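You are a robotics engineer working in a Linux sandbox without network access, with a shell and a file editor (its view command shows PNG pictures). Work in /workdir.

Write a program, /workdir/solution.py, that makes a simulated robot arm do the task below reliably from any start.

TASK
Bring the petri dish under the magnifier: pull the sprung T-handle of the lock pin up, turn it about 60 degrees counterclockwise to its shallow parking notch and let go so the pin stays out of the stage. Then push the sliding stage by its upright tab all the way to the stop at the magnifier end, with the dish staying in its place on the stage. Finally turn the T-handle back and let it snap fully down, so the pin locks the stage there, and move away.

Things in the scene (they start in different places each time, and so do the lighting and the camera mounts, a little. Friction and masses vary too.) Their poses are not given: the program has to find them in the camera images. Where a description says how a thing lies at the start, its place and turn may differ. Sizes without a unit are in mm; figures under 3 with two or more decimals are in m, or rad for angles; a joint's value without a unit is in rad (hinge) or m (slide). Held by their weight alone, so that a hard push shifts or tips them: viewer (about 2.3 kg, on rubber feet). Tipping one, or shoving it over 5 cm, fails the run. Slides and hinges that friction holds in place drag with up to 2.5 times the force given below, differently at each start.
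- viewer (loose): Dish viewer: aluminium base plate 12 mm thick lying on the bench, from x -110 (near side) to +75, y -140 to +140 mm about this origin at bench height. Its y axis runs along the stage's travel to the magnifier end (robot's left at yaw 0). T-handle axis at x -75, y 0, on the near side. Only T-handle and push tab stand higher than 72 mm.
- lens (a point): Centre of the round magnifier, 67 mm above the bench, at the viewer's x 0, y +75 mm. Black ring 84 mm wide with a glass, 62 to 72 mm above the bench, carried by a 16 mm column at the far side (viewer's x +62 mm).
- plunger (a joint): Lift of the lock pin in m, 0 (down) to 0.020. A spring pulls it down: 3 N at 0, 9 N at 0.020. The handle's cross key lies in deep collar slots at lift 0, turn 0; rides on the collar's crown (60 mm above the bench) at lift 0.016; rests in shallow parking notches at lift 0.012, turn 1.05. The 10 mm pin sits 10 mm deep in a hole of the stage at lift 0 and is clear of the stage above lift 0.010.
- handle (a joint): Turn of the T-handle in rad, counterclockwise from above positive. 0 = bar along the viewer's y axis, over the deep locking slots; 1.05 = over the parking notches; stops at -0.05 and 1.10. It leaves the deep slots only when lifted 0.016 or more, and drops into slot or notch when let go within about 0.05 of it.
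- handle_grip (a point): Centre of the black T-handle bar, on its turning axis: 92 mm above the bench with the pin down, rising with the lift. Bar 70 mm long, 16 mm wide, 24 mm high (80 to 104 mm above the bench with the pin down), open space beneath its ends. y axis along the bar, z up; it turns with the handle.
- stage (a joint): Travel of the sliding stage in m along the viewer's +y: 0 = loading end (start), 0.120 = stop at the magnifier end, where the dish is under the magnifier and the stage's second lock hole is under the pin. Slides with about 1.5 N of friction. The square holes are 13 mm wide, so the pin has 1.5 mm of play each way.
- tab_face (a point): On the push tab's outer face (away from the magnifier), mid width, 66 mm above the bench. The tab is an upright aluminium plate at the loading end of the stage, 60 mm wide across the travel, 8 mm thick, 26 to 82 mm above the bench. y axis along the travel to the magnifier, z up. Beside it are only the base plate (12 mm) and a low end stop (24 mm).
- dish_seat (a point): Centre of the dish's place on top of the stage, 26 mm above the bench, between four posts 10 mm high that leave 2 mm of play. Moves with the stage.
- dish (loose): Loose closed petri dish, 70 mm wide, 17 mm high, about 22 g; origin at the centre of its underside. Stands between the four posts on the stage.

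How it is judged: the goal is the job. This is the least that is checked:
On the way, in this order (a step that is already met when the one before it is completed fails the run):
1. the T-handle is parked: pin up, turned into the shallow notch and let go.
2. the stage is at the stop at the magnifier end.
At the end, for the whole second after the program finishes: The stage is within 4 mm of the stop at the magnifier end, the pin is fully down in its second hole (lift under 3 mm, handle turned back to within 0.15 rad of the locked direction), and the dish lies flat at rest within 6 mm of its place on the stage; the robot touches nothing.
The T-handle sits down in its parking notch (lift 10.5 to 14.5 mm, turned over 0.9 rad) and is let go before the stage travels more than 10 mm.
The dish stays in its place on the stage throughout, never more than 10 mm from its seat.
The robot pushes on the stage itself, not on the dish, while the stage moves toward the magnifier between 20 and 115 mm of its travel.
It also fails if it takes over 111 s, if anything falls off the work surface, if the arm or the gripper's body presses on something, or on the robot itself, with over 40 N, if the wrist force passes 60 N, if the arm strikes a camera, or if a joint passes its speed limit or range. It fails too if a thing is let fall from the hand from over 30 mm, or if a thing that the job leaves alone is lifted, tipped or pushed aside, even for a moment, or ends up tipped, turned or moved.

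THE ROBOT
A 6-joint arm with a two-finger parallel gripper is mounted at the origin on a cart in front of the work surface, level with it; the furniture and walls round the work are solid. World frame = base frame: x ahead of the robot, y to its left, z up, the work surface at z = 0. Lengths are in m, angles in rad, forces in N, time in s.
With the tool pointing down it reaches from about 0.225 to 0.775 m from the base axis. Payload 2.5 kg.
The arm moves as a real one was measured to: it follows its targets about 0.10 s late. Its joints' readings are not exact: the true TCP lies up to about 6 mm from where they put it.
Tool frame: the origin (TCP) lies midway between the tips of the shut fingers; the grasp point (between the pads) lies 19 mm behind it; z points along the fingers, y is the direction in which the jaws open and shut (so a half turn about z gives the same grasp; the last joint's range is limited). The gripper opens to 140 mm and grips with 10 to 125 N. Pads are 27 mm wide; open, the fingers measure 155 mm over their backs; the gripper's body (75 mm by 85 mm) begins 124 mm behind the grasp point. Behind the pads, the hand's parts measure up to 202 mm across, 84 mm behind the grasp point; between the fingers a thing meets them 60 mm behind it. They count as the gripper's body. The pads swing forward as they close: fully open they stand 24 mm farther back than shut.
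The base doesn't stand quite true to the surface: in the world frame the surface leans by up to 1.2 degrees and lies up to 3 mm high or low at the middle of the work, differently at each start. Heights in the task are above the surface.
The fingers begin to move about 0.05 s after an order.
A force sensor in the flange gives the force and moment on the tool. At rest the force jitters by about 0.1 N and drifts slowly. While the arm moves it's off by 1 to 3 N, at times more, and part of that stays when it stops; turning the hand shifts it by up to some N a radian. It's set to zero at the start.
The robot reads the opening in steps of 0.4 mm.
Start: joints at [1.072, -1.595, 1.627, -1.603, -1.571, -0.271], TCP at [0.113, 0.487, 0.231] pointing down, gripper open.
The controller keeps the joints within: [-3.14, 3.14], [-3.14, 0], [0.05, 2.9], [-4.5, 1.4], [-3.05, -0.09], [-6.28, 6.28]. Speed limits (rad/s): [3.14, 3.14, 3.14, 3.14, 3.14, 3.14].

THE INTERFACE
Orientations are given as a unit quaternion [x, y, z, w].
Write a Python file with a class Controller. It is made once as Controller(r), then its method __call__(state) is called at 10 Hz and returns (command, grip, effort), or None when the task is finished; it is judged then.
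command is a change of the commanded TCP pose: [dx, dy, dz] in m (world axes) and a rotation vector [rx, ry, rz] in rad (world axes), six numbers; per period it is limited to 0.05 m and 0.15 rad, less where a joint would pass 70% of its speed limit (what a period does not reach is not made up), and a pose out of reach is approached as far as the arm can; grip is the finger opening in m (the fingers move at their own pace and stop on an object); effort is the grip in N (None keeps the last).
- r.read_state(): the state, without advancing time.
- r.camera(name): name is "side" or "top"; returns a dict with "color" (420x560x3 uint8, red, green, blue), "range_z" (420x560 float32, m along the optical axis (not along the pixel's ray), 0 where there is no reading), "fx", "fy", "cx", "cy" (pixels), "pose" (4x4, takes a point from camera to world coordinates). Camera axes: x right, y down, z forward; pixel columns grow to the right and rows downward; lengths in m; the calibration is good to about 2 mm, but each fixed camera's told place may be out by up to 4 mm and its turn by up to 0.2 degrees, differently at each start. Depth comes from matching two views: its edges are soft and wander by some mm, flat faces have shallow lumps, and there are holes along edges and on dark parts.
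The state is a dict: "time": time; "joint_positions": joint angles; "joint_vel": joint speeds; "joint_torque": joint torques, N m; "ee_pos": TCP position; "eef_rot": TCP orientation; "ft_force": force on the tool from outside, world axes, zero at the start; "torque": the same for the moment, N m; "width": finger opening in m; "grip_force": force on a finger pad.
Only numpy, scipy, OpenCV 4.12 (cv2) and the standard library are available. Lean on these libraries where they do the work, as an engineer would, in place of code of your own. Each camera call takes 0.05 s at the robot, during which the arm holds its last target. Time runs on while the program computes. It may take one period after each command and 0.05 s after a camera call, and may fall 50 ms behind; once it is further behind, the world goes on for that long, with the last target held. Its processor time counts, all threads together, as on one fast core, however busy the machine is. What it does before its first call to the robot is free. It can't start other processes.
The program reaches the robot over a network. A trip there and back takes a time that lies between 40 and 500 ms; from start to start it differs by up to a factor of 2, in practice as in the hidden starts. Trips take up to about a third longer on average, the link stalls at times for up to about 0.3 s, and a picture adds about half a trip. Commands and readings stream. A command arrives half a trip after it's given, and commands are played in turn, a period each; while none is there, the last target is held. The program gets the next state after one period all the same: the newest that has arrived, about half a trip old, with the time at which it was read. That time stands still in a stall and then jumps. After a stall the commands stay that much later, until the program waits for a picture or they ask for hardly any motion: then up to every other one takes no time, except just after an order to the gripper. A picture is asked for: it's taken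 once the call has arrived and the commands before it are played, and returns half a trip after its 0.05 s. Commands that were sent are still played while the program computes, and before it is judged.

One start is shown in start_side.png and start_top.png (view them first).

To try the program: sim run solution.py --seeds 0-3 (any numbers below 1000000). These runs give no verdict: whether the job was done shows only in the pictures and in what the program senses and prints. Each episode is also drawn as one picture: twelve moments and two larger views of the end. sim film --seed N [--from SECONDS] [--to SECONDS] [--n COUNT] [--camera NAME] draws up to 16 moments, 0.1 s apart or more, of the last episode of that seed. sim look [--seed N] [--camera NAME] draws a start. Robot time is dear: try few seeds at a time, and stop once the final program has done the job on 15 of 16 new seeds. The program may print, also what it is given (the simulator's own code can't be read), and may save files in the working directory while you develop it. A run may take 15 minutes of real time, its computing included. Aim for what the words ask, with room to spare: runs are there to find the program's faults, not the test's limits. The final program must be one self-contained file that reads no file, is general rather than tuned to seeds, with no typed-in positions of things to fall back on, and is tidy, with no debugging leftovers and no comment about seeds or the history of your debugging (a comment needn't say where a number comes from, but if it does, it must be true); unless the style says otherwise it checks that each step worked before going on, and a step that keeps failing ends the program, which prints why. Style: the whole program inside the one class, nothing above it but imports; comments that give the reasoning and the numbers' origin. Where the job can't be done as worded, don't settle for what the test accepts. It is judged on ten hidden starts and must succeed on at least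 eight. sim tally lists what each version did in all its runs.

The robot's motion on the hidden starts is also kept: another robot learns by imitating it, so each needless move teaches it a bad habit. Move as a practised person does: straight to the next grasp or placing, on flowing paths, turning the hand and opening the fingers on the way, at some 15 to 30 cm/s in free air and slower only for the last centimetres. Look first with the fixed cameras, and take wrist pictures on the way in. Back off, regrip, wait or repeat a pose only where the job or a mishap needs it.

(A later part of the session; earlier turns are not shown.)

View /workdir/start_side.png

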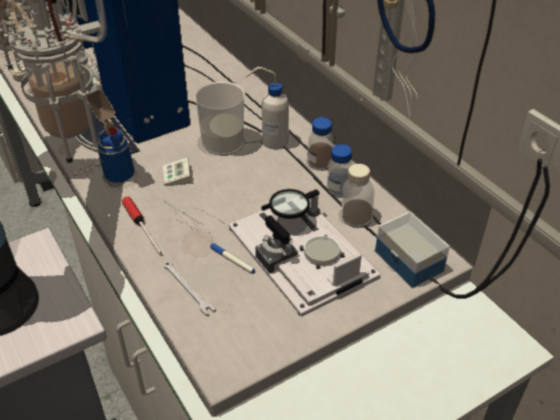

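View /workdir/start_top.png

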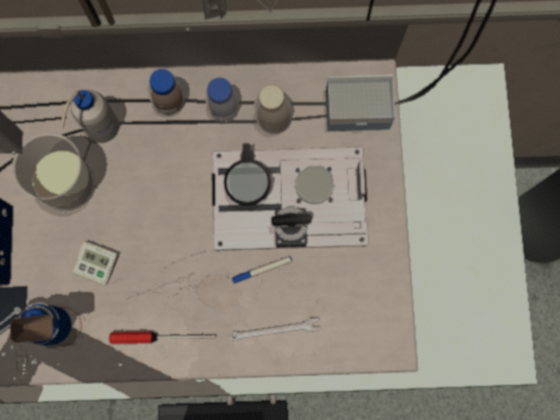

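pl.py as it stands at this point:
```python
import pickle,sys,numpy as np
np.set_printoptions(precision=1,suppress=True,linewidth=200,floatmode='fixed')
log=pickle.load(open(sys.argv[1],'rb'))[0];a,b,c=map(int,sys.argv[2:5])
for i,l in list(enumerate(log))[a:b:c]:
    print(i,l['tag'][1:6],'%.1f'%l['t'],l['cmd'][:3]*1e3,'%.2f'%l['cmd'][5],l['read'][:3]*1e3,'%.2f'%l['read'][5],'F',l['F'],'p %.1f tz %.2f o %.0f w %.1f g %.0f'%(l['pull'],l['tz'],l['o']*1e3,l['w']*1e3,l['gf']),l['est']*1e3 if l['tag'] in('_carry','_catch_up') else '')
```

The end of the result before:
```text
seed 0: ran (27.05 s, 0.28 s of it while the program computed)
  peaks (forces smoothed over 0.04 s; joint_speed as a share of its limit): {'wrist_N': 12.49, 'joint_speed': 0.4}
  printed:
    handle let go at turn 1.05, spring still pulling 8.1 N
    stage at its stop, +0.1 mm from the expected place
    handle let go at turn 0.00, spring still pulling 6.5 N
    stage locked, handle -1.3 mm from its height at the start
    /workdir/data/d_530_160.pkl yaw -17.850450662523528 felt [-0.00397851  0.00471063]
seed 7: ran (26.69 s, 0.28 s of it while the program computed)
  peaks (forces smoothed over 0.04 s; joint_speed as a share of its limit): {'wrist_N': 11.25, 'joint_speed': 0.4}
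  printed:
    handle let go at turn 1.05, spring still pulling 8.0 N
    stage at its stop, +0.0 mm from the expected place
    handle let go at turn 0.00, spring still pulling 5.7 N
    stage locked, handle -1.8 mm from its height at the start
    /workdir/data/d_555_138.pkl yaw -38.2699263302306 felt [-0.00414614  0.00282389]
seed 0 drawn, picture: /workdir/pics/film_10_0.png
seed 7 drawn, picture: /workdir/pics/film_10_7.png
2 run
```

```bash
cd /workdir; python3 pl.py data/d_530_160.pkl 0 400 1
```

View /workdir/pics/film_10_7.png

```text
0 trave 0.0 [-594.9  487.0  222.5] 0.08 [-596.0  490.4  221.7] 0.08 F [0.0 0.0] p 0.0 tz 0.00 o 138 w 139.9 g 0 
1 trave 1.2 [-591.8  477.6  224.6] 0.08 [-596.0  490.5  221.7] 0.08 F [0.0 0.0] p 0.0 tz 0.00 o 135 w 139.9 g 0 
2 trave 1.3 [-586.4  461.8  228.1] 0.08 [-596.0  490.5  221.7] 0.08 F [0.0 0.0] p 0.0 tz 0.01 o 128 w 139.9 g 0 
3 trave 1.4 [-578.5  439.7  232.9] 0.08 [-596.0  490.5  221.7] 0.08 F [0.0 0.0] p 0.0 tz -0.00 o 119 w 139.9 g 0 
4 trave 1.5 [-568.7  414.4  238.3] 0.08 [-595.8  489.7  221.8] 0.08 F [0.0 0.0] p 0.0 tz -0.02 o 109 w 138.3 g 0 
5 trave 1.6 [-558.2  389.4  243.6] 0.07 [-594.2  485.0  222.8] 0.08 F [0.0 0.0] p 0.0 tz -0.01 o 99 w 134.6 g 0 
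6 trave 1.7 [-546.8  364.6  248.7] 0.07 [-591.9  478.0  224.4] 0.08 F [0.0 0.0] p 0.0 tz -0.01 o 90 w 130.4 g 0 
7 trave 1.8 [-534.6  340.3  253.5] 0.07 [-587.2  464.6  227.4] 0.08 F [0.0 0.0] p 0.0 tz -0.00 o 81 w 125.9 g 0 
8 trave 1.9 [-521.3  316.4  258.1] 0.06 [-580.5  446.0  231.6] 0.08 F [0.0 0.0] p 0.0 tz -0.00 o 73 w 118.3 g 0 
9 trave 2.0 [-506.8  293.2  262.3] 0.06 [-568.7  415.8  238.3] 0.08 F [0.0 0.0] p 0.0 tz 0.01 o 66 w 103.2 g 0 
10 trave 2.1 [-490.9  270.8  266.1] 0.06 [-561.8  399.1  241.9] 0.07 F [0.0 0.0] p 0.0 tz 0.00 o 59 w 99.4 g 0 
11 trave 2.2 [-473.6  249.4  269.3] 0.05 [-545.7  364.0  249.2] 0.07 F [0.0 0.0] p 0.0 tz -0.00 o 53 w 83.2 g 0 
12 trave 2.3 [-454.5  229.5  272.0] 0.05 [-537.6  347.8  252.4] 0.07 F [0.0 0.0] p 0.0 tz -0.01 o 48 w 80.5 g 0 
13 trave 2.4 [-433.5  211.5  273.9] 0.05 [-525.7  325.7  256.6] 0.06 F [0.0 0.0] p 0.0 tz -0.01 o 45 w 73.3 g 0 
14 trave 2.5 [-410.7  196.0  274.8] 0.04 [-506.6  294.6  262.3] 0.06 F [0.0 0.0] p 0.0 tz 0.00 o 44 w 60.1 g 0 
15 trave 2.6 [-386.6  182.2  274.6] 0.04 [-491.9  273.2  265.9] 0.06 F [0.0 0.0] p 0.0 tz -0.00 o 44 w 57.8 g 0 
16 trave 2.7 [-362.7  168.5  273.2] 0.04 [-477.7  255.6  268.6] 0.05 F [0.0 0.0] p 0.0 tz -0.00 o 44 w 52.2 g 0 
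17 trave 2.8 [-338.8  154.8  270.6] 0.03 [-468.8  245.8  270.0] 0.05 F [0.0 0.0] p 0.0 tz -0.00 o 44 w 48.4 g 0 
18 trave 2.9 [-315.3  141.2  266.8] 0.03 [-442.7  220.6  273.1] 0.05 F [0.0 0.0] p 0.0 tz 0.01 o 44 w 45.4 g 0 
19 trave 3.0 [-292.0  127.7  261.9] 0.03 [-417.1  201.5  274.5] 0.04 F [0.0 0.0] p 0.0 tz 0.00 o 44 w 43.8 g 0 
20 trave 3.1 [-269.0  114.3  255.8] 0.02 [-399.5  190.6  274.7] 0.04 F [0.0 0.0] p 0.0 tz -0.01 o 44 w 43.8 g 0 
21 trave 3.2 [-246.5  101.2  248.7] 0.02 [-369.7  173.3  273.7] 0.04 F [0.0 0.0] p 0.0 tz -0.00 o 44 w 43.8 g 0 
22 trave 3.3 [-224.4   88.2  240.6] 0.02 [-357.8  166.5  272.7] 0.03 F [0.0 0.0] p 0.0 tz 0.00 o 44 w 43.8 g 0 
23 trave 3.4 [-202.9   75.6  231.7] 0.01 [-334.0  152.7  269.9] 0.03 F [0.0 0.0] p 0.0 tz -0.00 o 44 w 43.8 g 0 
24 trave 3.5 [-181.8   63.1  221.8] 0.01 [-308.6  137.9  265.5] 0.03 F [0.0 0.0] p 0.0 tz -0.01 o 44 w 43.8 g 0 
25 trave 3.6 [-161.2   51.0  211.6] 0.01 [-285.4  124.4  260.3] 0.02 F [0.0 0.0] p 0.0 tz 0.00 o 44 w 43.8 g 0 
26 trave 3.7 [-141.1   39.1  201.1] 0.01 [-257.0  107.7  252.2] 0.02 F [0.0 0.0] p 0.0 tz -0.01 o 44 w 43.8 g 0 
27 trave 3.8 [-121.6   27.6  190.2] 0.01 [-234.7   94.7  244.6] 0.02 F [0.0 0.0] p 0.0 tz -0.00 o 44 w 43.8 g 0 
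28 trave 3.9 [-103.1   16.6  178.8] 0.00 [-212.9   81.8  236.0] 0.02 F [0.0 0.0] p 0.0 tz 0.00 o 44 w 43.8 g 0 
29 trave 4.0 [-87.3   7.3 167.1] 0.00 [-202.2   75.5  231.5] 0.01 F [0.0 0.0] p 0.0 tz -0.00 o 44 w 43.8 g 0 
30 trave 4.1 [-77.6   1.5 157.0] 0.00 [-169.1   55.9  215.8] 0.01 F [0.0 0.0] p 0.0 tz 0.01 o 44 w 43.8 g 0 
31 trave 4.2 [-75.0  -0.0 148.9] 0.00 [-157.3   48.9  209.8] 0.01 F [0.0 0.0] p 0.0 tz -0.02 o 44 w 43.8 g 0 
32 trave 4.3 [-75.0   0.0 137.1] 0.00 [-130.8   33.2  195.6] 0.01 F [0.0 0.0] p 0.0 tz -0.01 o 44 w 43.8 g 0 
33 trave 4.3 [-75.0  -0.0 122.0] 0.00 [-122.8   28.4  191.0] 0.01 F [0.0 0.0] p 0.0 tz -0.01 o 44 w 43.8 g 0 
34 trave 4.5 [-75.0   0.0 109.5] 0.00 [-94.9  11.9 172.8] 0.00 F [0.0 0.0] p 0.0 tz -0.00 o 44 w 43.8 g 0 
35 trave 4.6 [-75.0   0.0  99.2] 0.00 [-81.2   3.6 160.2] 0.00 F [0.0 0.0] p 0.0 tz 0.00 o 44 w 43.8 g 0 
36 trave 4.7 [-75.0  -0.0  90.6] 0.00 [-78.1   1.8 155.5] 0.00 F [0.0 0.0] p 0.0 tz -0.01 o 44 w 43.8 g 0 
37 trave 4.8 [-75.0   0.0  83.4] 0.00 [-75.0   0.0 140.4] -0.00 F [0.0 0.0] p 0.0 tz -0.00 o 44 w 43.8 g 0 
38 trave 4.9 [-75.0  -0.0  80.0] 0.00 [-74.8  -0.0 127.8] -0.00 F [0.0 0.0] p 0.0 tz -0.01 o 44 w 43.8 g 0 
39 grasp 5.0 [-75.0  -0.0  80.0] 0.00 [-74.9  -0.0 117.7] -0.00 F [-0.0  0.0] p -0.0 tz 0.01 o 43 w 43.8 g 0 
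40 grasp 5.1 [-75.0  -0.0  80.0] 0.00 [-75.0   0.0 104.2] -0.00 F [ 0.0 -0.0] p 0.8 tz 0.00 o 41 w 43.8 g 0 
41 grasp 5.2 [-75.0  -0.0  80.0] 0.00 [-75.1   0.0  94.1] -0.00 F [ 0.0 -0.0] p 0.1 tz 0.00 o 40 w 43.8 g 0 
42 grasp 5.3 [-75.0  -0.0  80.0] 0.00 [-75.0   0.0  85.8] -0.00 F [-0.0 -0.0] p 0.9 tz -0.00 o 39 w 43.8 g 0 
43 grasp 5.4 [-75.0  -0.0  80.0] 0.00 [-75.1   0.0  82.5] -0.00 F [0.0 0.0] p 0.9 tz -0.01 o 37 w 43.8 g 0 
44 grasp 5.5 [-75.0  -0.0  80.0] 0.00 [-75.1   0.0  80.2] -0.00 F [0.0 0.0] p 0.1 tz -0.00 o 36 w 42.7 g 0 
45 grasp 5.6 [-75.0  -0.0  80.0] 0.00 [-75.1   0.0  80.0] -0.00 F [ 0.1 -0.0] p 0.2 tz -0.01 o 35 w 41.6 g 0 
46 grasp 5.7 [-75.0  -0.0  80.0] 0.00 [-75.0   0.0  80.0] -0.00 F [ 0.0 -0.0] p 0.1 tz -0.01 o 34 w 40.1 g 0 
47 grasp 5.8 [-75.0  -0.0  80.0] 0.00 [-75.0   0.0  80.0] -0.00 F [0.1 0.0] p 0.1 tz -0.01 o 32 w 38.9 g 0 
48 grasp 5.9 [-75.0  -0.0  80.0] 0.00 [-75.0   0.0  80.0] -0.00 F [ 0.1 -0.0] p -0.0 tz -0.00 o 31 w 37.4 g 0 
49 grasp 6.0 [-75.0  -0.0  80.0] 0.00 [-75.0   0.0  80.0] -0.00 F [ 0.0 -0.1] p 0.1 tz -0.02 o 30 w 36.3 g 0 
50 grasp 6.1 [-75.0  -0.0  80.0] 0.00 [-75.0  -0.0  80.0] -0.00 F [ 0.0 -0.0] p 0.1 tz -0.00 o 28 w 34.8 g 0 
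51 grasp 6.2 [-75.0  -0.0  80.0] 0.00 [-75.0   0.0  80.0] -0.00 F [ 0.0 -0.0] p 0.2 tz 0.00 o 27 w 33.6 g 0 
52 grasp 6.3 [-75.0  -0.0  80.0] 0.00 [-75.0   0.0  80.0] -0.00 F [ 0.0 -0.0] p 0.1 tz 0.00 o 26 w 32.1 g 0 
53 grasp 6.4 [-75.0  -0.0  80.0] 0.00 [-75.0   0.0  80.0] -0.00 F [ 0.0 -0.0] p 0.3 tz -0.00 o 24 w 31.0 g 0 
54 grasp 6.5 [-75.0  -0.0  80.0] 0.00 [-75.0   0.0  80.0] -0.00 F [0.1 0.0] p 0.1 tz -0.01 o 23 w 29.9 g 0 
55 grasp 6.6 [-75.0  -0.0  80.0] 0.00 [-75.0   0.0  80.0] -0.00 F [ 0.0 -0.0] p 0.1 tz 0.00 o 22 w 28.4 g 0 
56 grasp 6.7 [-75.0  -0.0  80.0] 0.00 [-75.0   0.0  80.0] -0.00 F [ 0.0 -0.0] p 0.0 tz 0.01 o 21 w 27.2 g 0 
57 grasp 6.8 [-75.0  -0.0  80.0] 0.00 [-75.0   0.0  80.0] -0.00 F [ 0.1 -0.0] p 0.0 tz -0.01 o 19 w 25.7 g 0 
58 grasp 6.9 [-75.0  -0.0  80.0] 0.00 [-75.0  -0.0  80.0] -0.00 F [-0.3 -0.0] p -0.2 tz -0.01 o 18 w 24.6 g 0 
59 grasp 7.0 [-77.0   0.0  80.0] 0.00 [-75.1  -0.0  80.0] -0.00 F [-1.7 -0.1] p -1.4 tz -0.02 o 17 w 23.1 g 1 
60 grasp 7.1 [-78.2   0.0  80.0] 0.00 [-75.2  -0.0  80.0] -0.00 F [-3.0 -0.2] p -2.6 tz -0.02 o 15 w 21.9 g 2 
61 grasp 7.2 [-78.0  -0.0  80.0] 0.00 [-75.4  -0.1  80.0] -0.00 F [-4.5 -0.2] p -4.2 tz -0.01 o 14 w 20.8 g 2 
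62 grasp 7.3 [-77.6  -0.0  80.0] 0.00 [-75.5  -0.1  80.0] -0.00 F [-6.2 -0.2] p -6.1 tz 0.01 o 13 w 19.3 g 3 
63 grasp 7.4 [-77.5  -0.0  80.0] 0.00 [-75.7  -0.1  80.0] -0.00 F [-7.7 -0.1] p -7.5 tz 0.03 o 11 w 18.1 g 4 
64 grasp 7.5 [-77.7  -0.0  80.0] 0.00 [-76.6  -0.1  80.0] -0.00 F [-6.6 -0.1] p -6.5 tz 0.05 o 10 w 17.0 g 4 
65 grasp 7.6 [-78.4  -0.0  80.0] 0.00 [-77.4  -0.1  80.1] 0.00 F [-6.0 -0.2] p -6.9 tz 0.08 o 9 w 15.9 g 9 
66 carry 7.7 [-78.5  -0.1  80.7] 0.00 [-78.1  -0.1  80.1] -0.00 F [-2.8 -0.2] p -3.5 tz 0.04 o 9 w 15.5 g 10 [-78.6  -0.1  -0.0  -0.0]
67 carry 7.8 [-78.4  -0.1  82.8] 0.00 [-78.0  -0.0  80.1] 0.00 F [-3.7 -0.1] p -4.5 tz 0.04 o 9 w 15.5 g 10 [-78.6  -0.1  -0.0  -0.0]
68 carry 7.9 [-78.3  -0.1  86.1] 0.00 [-77.8  -0.1  80.1] 0.00 F [-4.3  0.0] p -5.3 tz 0.04 o 9 w 15.5 g 10 [-78.5  -0.1  -0.0  -0.0]
69 carry 8.0 [-78.2  -0.1  89.5] 0.00 [-77.9  -0.1  80.1] 0.00 F [-4.0  0.0] p -5.2 tz 0.04 o 9 w 15.5 g 10 [-78.5  -0.1  -0.0  -0.0]
70 carry 8.1 [-78.2  -0.1  92.9] 0.00 [-78.1  -0.1  80.2] -0.00 F [-3.5  0.0] p -5.8 tz 0.04 o 9 w 14.7 g 25 [-78.6  -0.1  -0.0  -0.0]
71 carry 8.2 [-78.1  -0.1  96.2] 0.00 [-78.5  -0.1  80.4] 0.00 F [-0.1 -0.2] p 2.7 tz 0.03 o 9 w 14.7 g 24 [-78.6  -0.1  -0.0  -0.0]
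72 carry 8.3 [-78.1  -0.1  98.3] 0.00 [-78.7  -0.1  80.8] -0.00 F [ 1.1 -0.3] p 4.8 tz 0.03 o 9 w 14.7 g 24 [-78.5  -0.1  -0.0  -0.0]
73 carry 8.4 [-78.0  -0.1  99.0] 0.00 [-78.6  -0.0  84.1] -0.00 F [ 0.9 -0.5] p 5.8 tz 0.03 o 9 w 14.7 g 24 [-78.5  -0.1  -0.0  -0.0]
74 carry 8.5 [-78.0  -0.1  99.0] 0.01 [-78.5  -0.0  88.1] -0.00 F [ 1.0 -0.5] p 7.5 tz 0.02 o 9 w 14.7 g 24 [-78.5  -0.1  -0.0   0.0]
75 carry 8.6 [-77.9  -0.1  99.0] 0.03 [-78.5  -0.0  90.8] -0.00 F [ 1.0 -0.6] p 8.4 tz 0.03 o 9 w 14.7 g 24 [-78.4  -0.1  -0.0   0.0]
76 carry 8.7 [-77.9  -0.1  99.0] 0.05 [-78.5  -0.0  94.4] -0.00 F [ 1.1 -0.7] p 8.7 tz 0.01 o 9 w 14.7 g 24 [-78.4  -0.1  -0.0   0.0]
77 carry 8.8 [-77.9  -0.1  99.0] 0.07 [-78.5  -0.0  96.8] -0.00 F [ 0.9 -0.6] p 10.0 tz 0.02 o 9 w 14.7 g 24 [-78.4  -0.1  -0.0   0.0]
78 carry 8.9 [-77.9  -0.1  99.0] 0.09 [-78.5  -0.0  98.0] 0.00 F [ 0.9 -0.6] p 9.9 tz 0.02 o 9 w 14.7 g 23 [-78.4  -0.1  -0.0  -0.0]
79 carry 9.0 [-77.8  -0.1  99.0] 0.11 [-78.4  -0.0  98.3] 0.01 F [ 1.0 -0.6] p 10.0 tz -0.04 o 9 w 14.7 g 23 [-78.3   0.5  -0.0  -0.6]
80 carry 9.1 [-77.6  -0.1  99.0] 0.13 [-78.4  -0.0  98.3] 0.02 F [ 1.1 -0.5] p 9.9 tz -0.03 o 9 w 14.7 g 23 [-78.3   1.5  -0.0  -1.6]
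81 carry 9.2 [-77.4  -0.1  99.0] 0.15 [-78.4  -0.0  98.4] 0.04 F [ 1.3 -0.4] p 10.4 tz -0.04 o 9 w 14.7 g 23 [-78.3   2.8  -0.0  -2.9]
82 carry 9.3 [-77.2  -0.0  99.0] 0.18 [-78.3   0.0  98.4] 0.06 F [ 1.4 -0.4] p 10.2 tz -0.03 o 9 w 14.7 g 23 [-78.3   3.3  -0.0  -3.4]
83 carry 9.4 [-77.0  -0.0  99.0] 0.21 [-78.3  -0.0  98.4] 0.08 F [ 1.6 -0.3] p 10.0 tz -0.04 o 9 w 14.7 g 23 [-78.3   3.6  -0.0  -3.7]
84 carry 9.5 [-76.8   0.1  99.0] 0.25 [-78.2   0.0  98.4] 0.09 F [ 1.7 -0.1] p 10.4 tz -0.06 o 9 w 14.7 g 23 [-78.3   3.8  -0.0  -3.9]
85 carry 9.6 [-76.7   0.1  99.0] 0.30 [-78.1   0.1  98.4] 0.12 F [1.3 0.0] p 9.8 tz -0.04 o 9 w 14.7 g 23 [-78.3   3.9   0.0  -3.9]
86 carry 9.7 [-76.5   0.2  99.0] 0.36 [-77.9   0.1  98.3] 0.14 F [0.9 0.0] p 10.5 tz -0.03 o 9 w 14.7 g 23 [-78.3   3.8   0.0  -3.9]
87 carry 9.8 [-76.2   0.4  99.0] 0.42 [-77.8   0.1  98.3] 0.16 F [0.7 0.1] p 10.0 tz -0.04 o 9 w 14.7 g 23 [-78.4   3.9   0.0  -3.9]
88 carry 9.9 [-76.0   0.5  99.0] 0.50 [-77.7   0.1  98.3] 0.19 F [0.5 0.1] p 10.2 tz -0.03 o 9 w 14.7 g 23 [-78.4   3.9   0.0  -3.9]
89 carry 10.0 [-75.7   0.7  99.0] 0.58 [-77.5   0.2  98.3] 0.24 F [0.2 0.1] p 11.0 tz -0.04 o 9 w 14.7 g 23 [-78.4   3.9   0.1  -3.9]
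90 carry 10.1 [-75.5   0.9  99.0] 0.66 [-77.4   0.3  98.3] 0.27 F [0.2 0.1] p 9.7 tz -0.05 o 9 w 14.7 g 23 [-78.4   4.0   0.1  -3.9]
91 carry 10.2 [-75.2   1.2  99.0] 0.74 [-77.2   0.4  98.3] 0.32 F [0.2 0.1] p 10.3 tz -0.04 o 9 w 14.7 g 23 [-78.4   4.0   0.1  -3.9]
92 carry 10.3 [-75.0   1.4  99.0] 0.82 [-76.9   0.5  98.3] 0.39 F [0.2 0.2] p 10.0 tz -0.05 o 9 w 14.7 g 23 [-78.5   4.0   0.1  -3.9]
93 carry 10.4 [-74.9   1.7  99.0] 0.89 [-76.7   0.7  98.3] 0.46 F [0.0 0.3] p 9.6 tz -0.04 o 9 w 14.7 g 23 [-78.5   4.0   0.2  -3.9]
94 carry 10.5 [-74.8   2.0  99.0] 0.96 [-76.4   0.9  98.3] 0.55 F [-0.1  0.3] p 9.7 tz -0.02 o 9 w 14.7 g 23 [-78.6   4.1   0.2  -3.9]
95 carry 10.6 [-74.7   2.2  99.0] 1.01 [-76.2   1.1  98.3] 0.63 F [-0.2  0.3] p 9.7 tz -0.03 o 9 w 14.7 g 23 [-78.6   4.1   0.2  -3.9]
96 carry 10.7 [-74.7   2.4  99.0] 1.04 [-76.0   1.3  98.3] 0.69 F [-0.3  0.4] p 9.1 tz -0.05 o 9 w 14.7 g 23 [-78.7   4.1   0.3  -3.9]
97 carry 10.8 [-74.7   2.5  99.0] 1.05 [-75.8   1.6  98.3] 0.78 F [-0.4  0.3] p 9.8 tz -0.04 o 9 w 14.7 g 23 [-78.7   4.1   0.3  -3.9]
98 carry 10.9 [-74.7   2.5  98.4] 1.05 [-75.6   1.8  98.3] 0.86 F [-0.5  0.2] p 10.2 tz -0.05 o 9 w 14.7 g 24 [-78.8   4.1   0.3  -3.9]
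99 carry 11.0 [-74.8   2.5  96.5] 1.05 [-75.4   2.1  98.3] 0.93 F [-0.5  0.1] p 9.5 tz -0.04 o 9 w 14.7 g 24 [-78.8   4.1   0.4  -3.9]
100 carry 11.1 [-74.9   2.5  94.6] 1.05 [-75.3   2.3  98.3] 0.99 F [-0.5 -0.1] p 9.9 tz -0.04 o 9 w 14.7 g 24 [-78.8   4.1   0.4  -3.9]
101 carry 11.2 [-74.9   2.5  94.0] 1.05 [-75.3   2.5  98.3] 1.03 F [-0.5 -0.2] p 9.9 tz -0.05 o 9 w 14.7 g 24 [-78.9   4.1   0.4  -3.9]
102 catch 11.3 [-74.9   2.6  94.0] 1.05 [-75.3   2.6  98.3] 1.04 F [-0.5 -0.3] p 10.0 tz -0.05 o 9 w 14.7 g 23 [-78.9   4.1   0.4  -3.9]
103 catch 11.4 [-74.9   2.6  94.0] 1.05 [-75.3   2.6  97.9] 1.05 F [-0.5 -0.4] p 9.8 tz -0.05 o 9 w 14.7 g 23 [-78.9   4.1   0.4  -3.9]
104 catch 11.5 [-74.9   2.6  94.0] 1.05 [-75.3   2.6  96.8] 1.05 F [-0.4 -0.4] p 9.6 tz -0.05 o 9 w 14.7 g 24 [-78.9   4.1   0.4  -3.9]
105 catch 11.6 [-74.9   2.6  94.0] 1.05 [-75.4   2.7  94.7] 1.05 F [-0.2 -0.5] p 8.1 tz -0.06 o 9 w 14.7 g 24 [-78.9   4.1   0.4  -3.9]
106 relea 11.7 [-74.9   2.6  94.0] 1.05 [-75.4   2.6  93.8] 1.05 F [-0.1 -0.6] p 8.1 tz -0.04 o 34 w 14.7 g 24 
107 relea 11.8 [-74.9   2.6  94.0] 1.05 [-75.4   2.7  93.4] 1.05 F [-0.2 -0.6] p 8.2 tz -0.06 o 34 w 14.7 g 24 
108 trave 11.8 [-74.9   2.6  97.5] 1.05 [-75.4   2.7  93.4] 1.05 F [-0.0  0.0] p 8.0 tz -0.05 o 34 w 14.7 g 24 
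109 trave 11.9 [-74.9   2.6 107.8] 1.05 [-75.4   2.7  93.4] 1.05 F [-0.0  0.0] p 8.0 tz -0.05 o 34 w 14.7 g 24 
110 trave 12.1 [-74.9   2.6 123.3] 1.05 [-75.4   2.7  93.4] 1.05 F [-0.0  0.0] p 8.0 tz -0.04 o 34 w 14.7 g 24 
111 trave 12.2 [-74.9   2.6 134.7] 1.05 [-75.0   2.6  93.8] 1.05 F [-0.0  0.0] p -0.0 tz -0.00 o 34 w 31.0 g 0 
112 trave 12.3 [-74.1   0.6 140.3] 1.06 [-75.0   2.6  94.0] 1.05 F [-0.0  0.0] p 0.5 tz -0.02 o 34 w 34.0 g 0 
113 trave 12.4 [-69.7  -8.8 144.1] 1.09 [-75.0   2.6  95.8] 1.05 F [-0.0  0.0] p 1.5 tz -0.01 o 32 w 34.0 g 0 
114 trave 12.5 [-62.3 -25.1 146.0] 1.14 [-75.1   2.6 102.4] 1.05 F [-0.0  0.0] p 2.0 tz -0.02 o 28 w 34.0 g 0 
115 trave 12.6 [-52.3 -46.8 146.3] 1.22 [-74.9   2.6 118.5] 1.05 F [-0.0  0.0] p -0.2 tz -0.00 o 23 w 34.0 g 0 
116 trave 12.7 [-42.0 -69.3 145.3] 1.29 [-74.7   2.5 130.0] 1.05 F [-0.0  0.0] p -0.3 tz -0.00 o 18 w 34.0 g 0 
117 trave 12.8 [-31.7 -91.8 143.6] 1.37 [-74.1   1.1 137.9] 1.06 F [-0.0  0.0] p 0.4 tz -0.03 o 13 w 33.6 g 0 
118 trave 12.9 [ -21.6 -113.9  140.3] 1.44 [-72.1  -3.4 141.6] 1.07 F [-0.0  0.0] p 1.0 tz -0.02 o 8 w 31.4 g 0 
119 trave 13.0 [ -12.3 -134.1  134.6] 1.51 [-66.6 -15.2 144.8] 1.11 F [-0.0  0.0] p 0.1 tz -0.03 o 4 w 28.0 g 0 
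120 trave 13.1 [  -6.3 -147.1  126.7] 1.55 [-55.8 -38.4 146.3] 1.19 F [-0.0  0.0] p -0.8 tz -0.02 o 1 w 23.1 g 0 
121 trave 13.2 [  -4.0 -152.2  117.7] 1.57 [-45.8 -60.3 145.8] 1.26 F [-0.0  0.0] p 0.2 tz -0.03 o 0 w 18.1 g 0 
122 trave 13.3 [  -3.9 -152.4  105.1] 1.57 [-35.5 -82.8 144.3] 1.34 F [-0.0  0.0] p 0.3 tz -0.04 o 0 w 13.2 g 0 
123 trave 13.4 [  -3.9 -152.4   89.1] 1.57 [-29.5 -95.9 142.9] 1.38 F [-0.0  0.0] p 0.8 tz -0.03 o 0 w 8.7 g 0 
124 trave 13.5 [  -3.9 -152.4   76.0] 1.57 [ -15.8 -125.9  136.8] 1.48 F [-0.0  0.0] p 0.3 tz -0.05 o 0 w 4.2 g 0 
125 trave 13.6 [  -3.9 -151.1   65.8] 1.57 [  -8.8 -141.6  129.6] 1.53 F [-0.0  0.0] p 0.8 tz -0.05 o 0 w 1.1 g 0 
126 trave 13.7 [  -3.9 -146.3   60.5] 1.57 [  -6.6 -146.5  125.4] 1.55 F [-0.0  0.0] p -0.3 tz -0.05 o 0 w 0.0 g 0 
127 trave 13.8 [  -3.9 -140.8   60.0] 1.57 [  -4.0 -152.1  110.8] 1.57 F [-0.0  0.0] p -0.3 tz -0.05 o 0 w 0.0 g 0 
128 trave 13.9 [  -3.9 -136.5   60.0] 1.57 [  -3.8 -152.5   96.5] 1.57 F [-0.0  0.0] p 0.3 tz -0.04 o 0 w 0.0 g 0 
129 trave 14.0 [  -3.9 -132.9   60.0] 1.57 [  -3.9 -152.4   88.0] 1.57 F [-0.0  0.0] p -1.5 tz -0.04 o 0 w 0.0 g 0 
130 trave 14.1 [  -3.9 -129.4   60.0] 1.57 [  -4.0 -151.7   71.7] 1.57 F [ 0.0 -0.2] p -0.2 tz -0.05 o 0 w 0.0 g 0 
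131 trave 14.2 [  -3.9 -125.7   60.0] 1.57 [  -4.1 -148.7   63.7] 1.57 F [ 0.0 -0.1] p 0.4 tz -0.04 o 0 w 0.0 g 0 
132 trave 14.3 [  -3.9 -121.2   60.0] 1.57 [  -4.0 -143.3   60.4] 1.57 F [0.0 0.0] p 0.1 tz -0.05 o 0 w 0.0 g 0 
133 trave 14.4 [  -3.9 -115.4   60.0] 1.57 [  -4.0 -138.6   60.0] 1.57 F [ 0.0 -0.0] p 0.3 tz -0.04 o 0 w 0.0 g 0 
134 trave 14.5 [  -3.9 -107.9   60.0] 1.57 [  -3.9 -135.9   60.0] 1.57 F [-0.0 -0.0] p 0.2 tz -0.05 o 0 w 0.0 g 0 
135 trave 14.6 [ -3.9 -99.1  60.0] 1.57 [  -3.9 -132.6   60.0] 1.57 F [ 0.1 -2.5] p 1.8 tz -0.01 o 0 w -0.0 g 1 
136 trave 14.7 [ -3.9 -89.7  60.0] 1.57 [  -4.0 -127.5   60.0] 1.57 F [-0.2 -2.5] p 0.9 tz -0.02 o 0 w -0.0 g 1 
137 trave 14.8 [ -3.9 -79.9  60.0] 1.57 [  -4.0 -123.3   60.0] 1.57 F [-0.5 -2.7] p 0.7 tz -0.00 o 0 w -0.0 g 1 
138 trave 14.9 [ -3.9 -70.0  60.0] 1.57 [  -4.0 -119.0   60.0] 1.57 F [-0.7 -2.6] p 1.1 tz -0.00 o 0 w -0.0 g 1 
139 trave 15.0 [ -3.9 -60.1  60.0] 1.57 [  -4.0 -114.2   60.0] 1.57 F [-1.0 -2.7] p 0.9 tz -0.00 o 0 w -0.0 g 1 
140 trave 15.1 [ -3.9 -50.8  60.0] 1.57 [  -4.1 -103.6   60.0] 1.57 F [-1.6 -2.7] p 0.1 tz 0.00 o 0 w -0.0 g 1 
141 trave 15.2 [ -3.9 -42.2  60.0] 1.57 [ -4.1 -95.3  60.0] 1.57 F [-2.0 -2.7] p -0.2 tz 0.02 o 0 w -0.0 g 1 
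142 trave 15.3 [ -3.9 -34.7  60.0] 1.57 [ -4.2 -84.9  60.0] 1.57 F [-2.4 -2.7] p 0.1 tz 0.02 o 0 w -0.0 g 1 
143 trave 15.4 [ -3.9 -28.5  60.0] 1.57 [ -4.2 -76.7  60.0] 1.57 F [-2.5 -2.7] p -0.3 tz 0.02 o 0 w -0.0 g 1 
144 trave 15.5 [ -3.9 -23.5  60.0] 1.57 [ -4.2 -64.4  59.9] 1.57 F [-2.4 -2.7] p 0.5 tz 0.01 o 0 w -0.0 g 1 
145 trave 15.6 [ -3.9 -19.7  60.0] 1.57 [ -4.2 -56.4  59.9] 1.57 F [-2.3 -2.6] p 0.1 tz 0.01 o 0 w -0.0 g 1 
146 trave 15.7 [ -3.9 -16.8  60.0] 1.57 [ -4.2 -46.0  59.9] 1.57 F [-2.3 -2.5] p 0.2 tz 0.01 o 0 w -0.0 g 1 
147 trave 15.8 [ -3.9 -15.4  60.0] 1.57 [ -4.2 -38.7  59.9] 1.57 F [-2.3 -2.4] p 0.3 tz 0.01 o 0 w -0.0 g 1 
148 push_ 15.9 [ -3.9 -15.4  60.0] 1.57 [ -4.2 -33.0  59.9] 1.57 F [-2.3 -2.5] p 0.7 tz 0.00 o 0 w -0.0 g 1 
149 push_ 16.0 [ -3.9 -15.4  60.0] 1.57 [ -4.2 -28.1  59.9] 1.57 F [-2.3 -2.4] p 0.5 tz 0.01 o 0 w -0.0 g 1 
150 push_ 16.1 [ -3.9 -15.4  60.0] 1.57 [ -4.2 -21.9  59.9] 1.57 F [-2.3 -2.3] p 0.4 tz 0.00 o 0 w -0.0 g 1 
151 push_ 16.2 [ -3.9 -15.4  60.0] 1.57 [ -4.2 -18.4  59.9] 1.57 F [-2.2 -2.2] p 0.6 tz 0.01 o 0 w -0.0 g 1 
152 push_ 16.3 [ -3.9 -14.8  60.0] 1.57 [ -4.2 -16.8  59.9] 1.57 F [-2.2 -2.3] p 0.7 tz 0.00 o 0 w -0.0 g 1 
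153 push_ 16.4 [ -3.9 -14.2  60.0] 1.57 [ -4.2 -15.8  59.9] 1.57 F [-2.1 -2.3] p 0.5 tz -0.02 o 0 w -0.0 g 1 
154 push_ 16.5 [ -3.9 -13.7  60.0] 1.57 [ -4.3 -15.7  59.9] 1.57 F [-2.1 -2.3] p 0.4 tz 0.01 o 0 w -0.0 g 1 
155 push_ 16.6 [ -3.9 -13.7  60.0] 1.57 [ -4.2 -15.7  59.9] 1.57 F [-2.2 -2.3] p 0.3 tz 0.00 o 0 w -0.0 g 1 
156 push_ 16.6 [ -3.9 -13.7  60.0] 1.57 [ -4.2 -15.7  59.9] 1.57 F [-2.1 -2.4] p 0.5 tz 0.01 o 0 w -0.0 g 1 
157 push_ 16.8 [ -3.9 -13.4  60.0] 1.57 [ -4.2 -15.4  59.9] 1.57 F [-2.1 -2.3] p 0.6 tz 0.00 o 0 w -0.0 g 1 
158 push_ 16.9 [ -3.9 -12.9  60.0] 1.57 [ -4.2 -14.9  59.9] 1.57 F [-2.2 -2.4] p 0.4 tz 0.02 o 0 w -0.0 g 1 
159 push_ 17.0 [ -3.9 -12.4  60.0] 1.57 [ -4.3 -14.4  59.9] 1.57 F [-2.2 -3.9] p 0.8 tz 0.02 o 0 w -0.0 g 2 
160 push_ 17.1 [ -3.9 -12.4  60.0] 1.57 [ -4.2 -14.4  59.9] 1.57 F [-2.2 -4.5] p 0.7 tz 0.03 o 0 w -0.0 g 2 
161 push_ 17.2 [ -3.9 -12.4  60.0] 1.57 [ -4.3 -14.4  59.9] 1.57 F [-2.2 -4.6] p 0.7 tz 0.04 o 0 w -0.0 g 2 
162 trave 17.3 [ -3.9 -15.5  61.4] 1.57 [ -4.3 -14.3  59.9] 1.57 F [-2.2 -5.3] p 1.0 tz 0.04 o 0 w -0.0 g 3 
163 trave 17.4 [ -3.9 -21.6  68.6] 1.57 [ -4.3 -14.2  59.9] 1.57 F [-2.2 -6.7] p 1.2 tz 0.05 o 0 w -0.0 g 4 
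164 trave 17.5 [ -3.9 -24.3  80.6] 1.57 [ -4.2 -14.0  59.9] 1.57 F [-1.5 -6.3] p 1.8 tz 0.04 o 0 w -0.0 g 3 
165 trave 17.6 [ -3.9 -24.2  96.1] 1.57 [ -4.1 -13.4  59.9] 1.57 F [-1.0 -6.4] p 2.5 tz 0.03 o 0 w -0.0 g 4 
166 trave 17.7 [ -3.9 -23.1 114.9] 1.57 [ -4.1 -13.4  59.9] 1.57 F [-0.9 -6.3] p 2.7 tz 0.04 o 0 w -0.0 g 3 
167 trave 17.8 [ -4.0 -21.2 133.7] 1.57 [ -4.2 -13.9  60.2] 1.57 F [-0.2 -0.8] p 1.7 tz -0.02 o 0 w -0.0 g 0 
168 trave 17.9 [ -7.4 -18.8 147.1] 1.55 [ -4.1 -18.3  64.9] 1.57 F [ 0.0 -0.0] p 1.5 tz -0.03 o 2 w -0.0 g 0 
169 trave 18.0 [-16.8 -15.0 157.0] 1.48 [ -4.1 -22.5  74.1] 1.57 F [ 0.0 -0.2] p 1.7 tz -0.05 o 6 w -0.0 g 0 
170 trave 18.1 [-31.9 -10.0 163.2] 1.38 [ -4.0 -24.1  90.2] 1.57 F [-0.0 -0.1] p 1.8 tz -0.05 o 13 w -0.0 g 0 
171 trave 18.2 [-47.5  -5.3 165.7] 1.27 [ -3.9 -23.4 107.6] 1.57 F [ 0.0 -0.1] p 1.1 tz -0.03 o 20 w -0.0 g 0 
172 trave 18.3 [-63.1  -0.6 165.4] 1.16 [ -3.8 -22.5 120.0] 1.57 F [ 0.0 -0.0] p 0.5 tz -0.06 o 27 w 0.0 g 0 
173 trave 18.4 [-74.2   2.7 161.0] 1.08 [ -4.4 -21.1 133.2] 1.57 F [ 0.1 -0.1] p -1.0 tz -0.04 o 32 w 1.5 g 0 
174 trave 18.5 [-78.7   4.0 153.0] 1.05 [-13.4 -16.5 152.9] 1.50 F [ 0.4 -0.0] p 0.1 tz -0.02 o 34 w 5.7 g 0 
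175 trave 18.6 [-78.9   4.1 139.7] 1.05 [-23.8 -12.8 159.5] 1.43 F [0.1 0.1] p 0.6 tz -0.02 o 34 w 12.5 g 0 
176 trave 18.7 [-78.9   4.1 124.5] 1.05 [-36.2  -8.8 163.6] 1.35 F [0.1 0.1] p 0.6 tz -0.02 o 34 w 19.7 g 0 
177 trave 18.8 [-78.9   4.1 112.4] 1.05 [-55.5  -2.9 165.5] 1.21 F [-0.2  0.3] p -0.3 tz -0.02 o 34 w 26.8 g 0 
178 trave 18.9 [-78.9   4.1 102.9] 1.05 [-68.5   1.0 163.0] 1.12 F [-0.4  0.4] p -0.4 tz -0.03 o 34 w 31.8 g 0 
179 trave 19.0 [-78.9   4.1  95.4] 1.05 [-76.3   3.4 156.1] 1.07 F [-0.2  0.5] p -0.7 tz -0.01 o 34 w 34.0 g 0 
180 trave 19.1 [-78.9   4.1  92.0] 1.05 [-78.0   3.9 149.0] 1.06 F [-0.0  0.4] p 0.2 tz -0.01 o 34 w 34.0 g 0 
181 grasp 19.2 [-78.9   4.1  92.0] 1.05 [-78.8   4.1 129.3] 1.05 F [-0.0  0.0] p -0.0 tz -0.00 o 31 w 34.0 g 0 
182 grasp 19.3 [-78.9   4.1  92.0] 1.05 [-78.9   4.1 120.4] 1.05 F [0.0 0.0] p 0.1 tz -0.02 o 27 w 34.0 g 0 
183 grasp 19.4 [-78.9   4.1  92.0] 1.05 [-79.0   4.1 106.7] 1.05 F [0.0 0.0] p 0.6 tz -0.02 o 24 w 34.0 g 0 
184 grasp 19.5 [-78.9   4.1  92.0] 1.05 [-79.0   4.1  98.5] 1.05 F [0.0 0.0] p 0.6 tz -0.03 o 20 w 34.0 g 0 
185 grasp 19.6 [-78.9   4.1  92.0] 1.05 [-79.1   4.1  93.8] 1.05 F [0.1 0.0] p 0.4 tz -0.02 o 17 w 34.0 g 0 
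186 grasp 19.7 [-78.9   4.1  92.0] 1.05 [-79.1   4.1  92.4] 1.05 F [0.0 0.1] p 0.2 tz -0.01 o 13 w 30.6 g 0 
187 grasp 19.8 [-78.9   4.1  92.0] 1.05 [-79.0   4.1  92.0] 1.05 F [0.0 0.0] p -0.4 tz -0.01 o 10 w 27.2 g 0 
188 grasp 19.9 [-78.9   4.1  92.0] 1.05 [-78.9   4.1  92.0] 1.05 F [0.0 0.1] p -0.3 tz -0.00 o 6 w 23.4 g 0 
189 grasp 20.0 [-78.9   4.1  92.0] 1.05 [-78.9   4.1  92.0] 1.05 F [0.0 0.0] p -0.4 tz -0.02 o 3 w 20.0 g 0 
190 grasp 20.1 [-78.8   4.4  92.0] 1.05 [-78.9   4.1  92.0] 1.05 F [0.4 1.6] p -2.8 tz -0.02 o 0 w 15.5 g 5 
191 carry 20.2 [-78.7   4.4  92.6] 1.05 [-78.9   4.2  92.1] 1.05 F [0.3 0.9] p -0.8 tz -0.02 o 0 w 15.5 g 11 [-78.8   4.4   0.0  -0.0]
192 carry 20.3 [-78.4   4.4  94.2] 1.05 [-78.9   4.2  92.1] 1.05 F [0.3 0.9] p -1.1 tz -0.02 o 0 w 15.5 g 11 [-78.8   4.4   0.0   0.0]
193 carry 20.4 [-78.3   4.4  96.8] 1.05 [-78.9   4.2  92.0] 1.05 F [0.3 0.9] p -0.9 tz -0.02 o 0 w 15.5 g 11 [-78.8   4.4   0.0   0.0]
194 carry 20.5 [-78.3   4.4  98.4] 1.05 [-78.9   4.2  92.1] 1.05 F [0.3 0.8] p -1.0 tz -0.02 o 0 w 15.5 g 11 [-78.8   4.4   0.0  -0.0]
195 carry 20.6 [-78.3   4.4  99.0] 1.05 [-78.8   4.3  92.1] 1.05 F [-0.5  0.1] p -1.6 tz -0.03 o 0 w 14.7 g 23 [-78.8   4.4  -0.0  -0.0]
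196 carry 20.7 [-78.3   4.4  99.0] 1.04 [-78.9   4.4  92.3] 1.05 F [ 0.5 -0.3] p 3.6 tz -0.02 o 0 w 14.7 g 23 [-78.8   4.3  -0.0  -0.0]
197 carry 20.8 [-78.2   4.3  99.0] 1.01 [-78.9   4.4  93.2] 1.05 F [ 1.2 -0.7] p 8.0 tz -0.01 o 0 w 14.7 g 22 [-78.8   4.3  -0.0   0.0]
198 carry 20.9 [-78.2   4.3  99.0] 0.97 [-78.8   4.4  95.1] 1.05 F [ 0.9 -0.7] p 9.4 tz -0.02 o 0 w 14.7 g 22 [-78.7   4.3  -0.0   0.0]
199 carry 21.0 [-78.2   4.3  99.0] 0.91 [-78.8   4.4  97.1] 1.05 F [ 0.9 -0.7] p 9.4 tz -0.02 o 0 w 14.7 g 22 [-78.7   4.3  -0.0   0.0]
200 carry 21.1 [-78.1   4.3  99.0] 0.83 [-78.8   4.4  98.1] 1.05 F [ 1.0 -0.7] p 9.9 tz -0.01 o 0 w 14.7 g 22 [-78.6   4.3  -0.0   0.0]
201 carry 21.2 [-78.1   4.3  99.0] 0.75 [-78.7   4.4  98.4] 1.04 F [ 1.1 -0.8] p 9.8 tz 0.02 o 0 w 14.7 g 22 [-78.6   4.3   0.0   0.0]
202 carry 21.3 [-78.1   4.3  99.0] 0.68 [-78.7   4.4  98.4] 1.02 F [ 1.1 -0.8] p 10.1 tz 0.04 o 0 w 14.7 g 22 [-78.6   4.3   0.0   0.0]
203 carry 21.4 [-78.0   4.3  99.0] 0.60 [-78.7   4.4  98.4] 1.00 F [ 0.9 -0.8] p 10.1 tz 0.03 o 0 w 14.7 g 22 [-78.6   4.2   0.0  -0.0]
204 carry 21.5 [-78.1   4.2  99.0] 0.53 [-78.7   4.4  98.3] 0.93 F [ 0.7 -0.8] p 10.1 tz 0.04 o 0 w 14.7 g 22 [-78.6   4.3   0.0  -0.1]
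205 carry 21.6 [-78.1   4.2  99.0] 0.45 [-78.7   4.4  98.3] 0.89 F [ 0.7 -0.8] p 10.2 tz 0.03 o 0 w 14.7 g 22 [-78.7   4.3   0.0  -0.1]
206 carry 21.7 [-78.1   4.2  99.0] 0.37 [-78.7   4.3  98.3] 0.83 F [ 0.5 -0.8] p 10.4 tz 0.04 o 0 w 14.7 g 22 [-78.8   4.3   0.0  -0.2]
207 carry 21.8 [-78.2   4.1  99.0] 0.30 [-78.7   4.3  98.3] 0.74 F [ 0.2 -0.8] p 10.0 tz 0.04 o 0 w 14.7 g 22 [-78.8   4.4   0.0  -0.3]
208 carry 21.9 [-78.3   4.1  99.0] 0.22 [-78.7   4.3  98.3] 0.63 F [-0.0 -0.7] p 9.0 tz 0.03 o 0 w 14.7 g 22 [-78.9   4.4   0.0  -0.4]
209 carry 22.0 [-78.3   4.1  99.0] 0.14 [-78.7   4.3  98.3] 0.56 F [-0.1 -0.7] p 10.2 tz 0.05 o 0 w 14.7 g 22 [-78.9   4.5  -0.0  -0.4]
210 carry 22.1 [-78.4   4.1  99.0] 0.08 [-78.8   4.3  98.3] 0.50 F [-0.1 -0.6] p 9.3 tz 0.06 o 0 w 14.7 g 22 [-78.9   4.5  -0.0  -0.4]
211 carry 22.1 [-78.4   4.1  99.0] 0.04 [-78.8   4.2  98.3] 0.46 F [-0.0 -0.5] p 10.3 tz 0.05 o 0 w 14.7 g 22 [-78.9   4.5  -0.0  -0.4]
212 carry 22.1 [-78.4   4.1  99.0] 0.01 [-78.8   4.2  98.3] 0.46 F [-0.0 -0.5] p 10.3 tz 0.05 o 0 w 14.7 g 22 [-78.9   4.5  -0.0  -0.4]
213 carry 22.4 [-78.4   4.1  99.0] 0.00 [-78.9   4.2  98.2] 0.26 F [ 0.2 -0.2] p 10.1 tz 0.04 o 0 w 14.7 g 22 [-78.9   4.5  -0.1  -0.4]
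214 carry 22.5 [-78.5   4.2  98.4] 0.00 [-78.9   4.2  98.3] 0.23 F [ 0.3 -0.2] p 9.8 tz 0.04 o 0 w 14.7 g 22 [-78.9   4.6  -0.1  -0.4]
215 carry 22.6 [-78.5   4.2  96.5] 0.00 [-79.0   4.2  98.3] 0.19 F [ 0.3 -0.2] p 9.7 tz 0.04 o 0 w 14.7 g 22 [-78.9   4.6  -0.1  -0.4]
216 carry 22.7 [-78.6   4.2  93.5] 0.00 [-79.0   4.2  98.3] 0.12 F [ 0.4 -0.1] p 9.7 tz 0.04 o 0 w 14.7 g 22 [-78.9   4.6  -0.1  -0.4]
217 carry 22.8 [-78.6   4.2  90.5] 0.00 [-79.1   4.2  98.3] 0.07 F [ 0.4 -0.1] p 10.1 tz 0.04 o 0 w 14.7 g 22 [-78.9   4.6  -0.1  -0.4]
218 carry 22.9 [-78.7   4.2  88.6] 0.00 [-79.1   4.2  98.3] 0.04 F [ 0.5 -0.1] p 9.8 tz 0.03 o 0 w 14.7 g 22 [-78.9   4.6  -0.1  -0.4]
219 carry 23.0 [-78.7   4.2  88.0] 0.00 [-79.1   4.2  98.3] 0.01 F [ 0.5 -0.2] p 9.9 tz 0.02 o 0 w 14.7 g 22 [-78.9   4.6  -0.1  -0.4]
220 catch 23.1 [-78.7   4.2  88.0] 0.00 [-79.1   4.2  98.1] 0.00 F [ 0.5 -0.1] p 9.6 tz 0.04 o 0 w 14.7 g 22 [-78.9   4.6  -0.1  -0.4]
221 catch 23.2 [-78.7   4.2  88.0] 0.00 [-79.1   4.3  96.9] 0.00 F [ 0.4 -0.1] p 9.0 tz 0.04 o 0 w 14.7 g 22 [-78.9   4.6  -0.1  -0.4]
222 catch 23.3 [-78.7   4.2  88.0] 0.00 [-79.1   4.3  94.9] 0.00 F [0.3 0.0] p 8.3 tz 0.03 o 0 w 14.7 g 22 [-78.9   4.7  -0.1  -0.4]
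223 catch 23.4 [-78.7   4.3  88.0] 0.00 [-79.2   4.3  91.5] 0.00 F [0.3 0.0] p 7.1 tz 0.03 o 0 w 14.7 g 22 [-79.0   4.7  -0.1  -0.4]
224 catch 23.5 [-78.8   4.3  88.0] 0.00 [-79.2   4.3  89.2] 0.00 F [0.4 0.1] p 6.7 tz 0.04 o 0 w 14.7 g 22 [-79.0   4.7  -0.1  -0.5]
225 relea 23.6 [-78.8   4.3  88.0] 0.00 [-79.2   4.3  88.0] -0.00 F [0.3 0.1] p 6.5 tz 0.03 o 34 w 14.7 g 22 
226 relea 23.7 [-78.8   4.3  88.0] 0.00 [-79.2   4.3  87.5] -0.00 F [0.2 0.0] p 5.9 tz 0.03 o 34 w 14.7 g 22 
227 trave 23.8 [-78.8   4.3  91.2] 0.00 [-79.2   4.3  87.5] -0.00 F [ 0.2 -0.0] p 5.9 tz 0.03 o 34 w 14.7 g 22 
228 trave 23.9 [-78.8   4.4 100.8] 0.00 [-79.2   4.3  87.5] -0.00 F [ 0.3 -0.1] p 6.0 tz 0.03 o 34 w 14.7 g 22 
229 trave 24.0 [-78.9   4.5 115.2] 0.00 [-79.1   4.3  87.6] -0.00 F [0.7 0.5] p -0.1 tz -0.00 o 34 w 20.8 g 0 
230 trave 24.1 [-78.9   4.6 130.4] 0.00 [-78.8   4.3  87.9] -0.00 F [0.8 0.5] p 0.3 tz -0.01 o 34 w 32.9 g 0 
231 trave 24.1 [-79.0   4.7 146.3] 0.00 [-78.8   4.3  87.9] -0.00 F [0.8 0.5] p 0.3 tz -0.01 o 34 w 32.9 g 0 
232 trave 24.3 [-79.2   4.7 157.7] 0.00 [-78.9   4.3  89.9] -0.00 F [0.8 0.5] p 1.1 tz -0.02 o 34 w 34.0 g 0 
233 trave 24.4 [-85.1   4.7 169.8] 0.00 [-78.6   4.3  99.3] 0.00 F [0.8 0.5] p -0.9 tz 0.01 o 34 w 34.0 g 0 
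234 trave 24.5 [-98.5   4.7 184.4] 0.00 [-78.9   4.4 101.6] -0.00 F [0.6 0.5] p 3.0 tz -0.01 o 34 w 34.0 g 0 
235 trave 24.6 [-115.5    4.7  198.4] 0.00 [-79.1   4.5 111.1] -0.00 F [0.7 0.5] p 0.3 tz 0.01 o 34 w 34.0 g 0 
236 trave 24.7 [-128.4    4.7  207.8] 0.00 [-78.9   4.6 129.6] -0.00 F [0.7 0.5] p 1.1 tz -0.00 o 34 w 34.0 g 0 
237 trave 24.8 [-136.3    4.7  213.2] 0.00 [-78.8   4.6 142.5] -0.00 F [0.8 0.5] p -0.0 tz -0.01 o 34 w 34.0 g 0 
238 trave 24.9 [-139.0    4.7  215.0] 0.00 [-80.6   4.7 159.0] -0.00 F [0.9 0.5] p 1.2 tz -0.01 o 34 w 34.0 g 0 
239  25.0 [-139.0    4.7  215.0] 0.00 [-86.0   4.6 169.4] -0.00 F [1.2 0.5] p 1.3 tz -0.01 o 34 w 34.0 g 0
```

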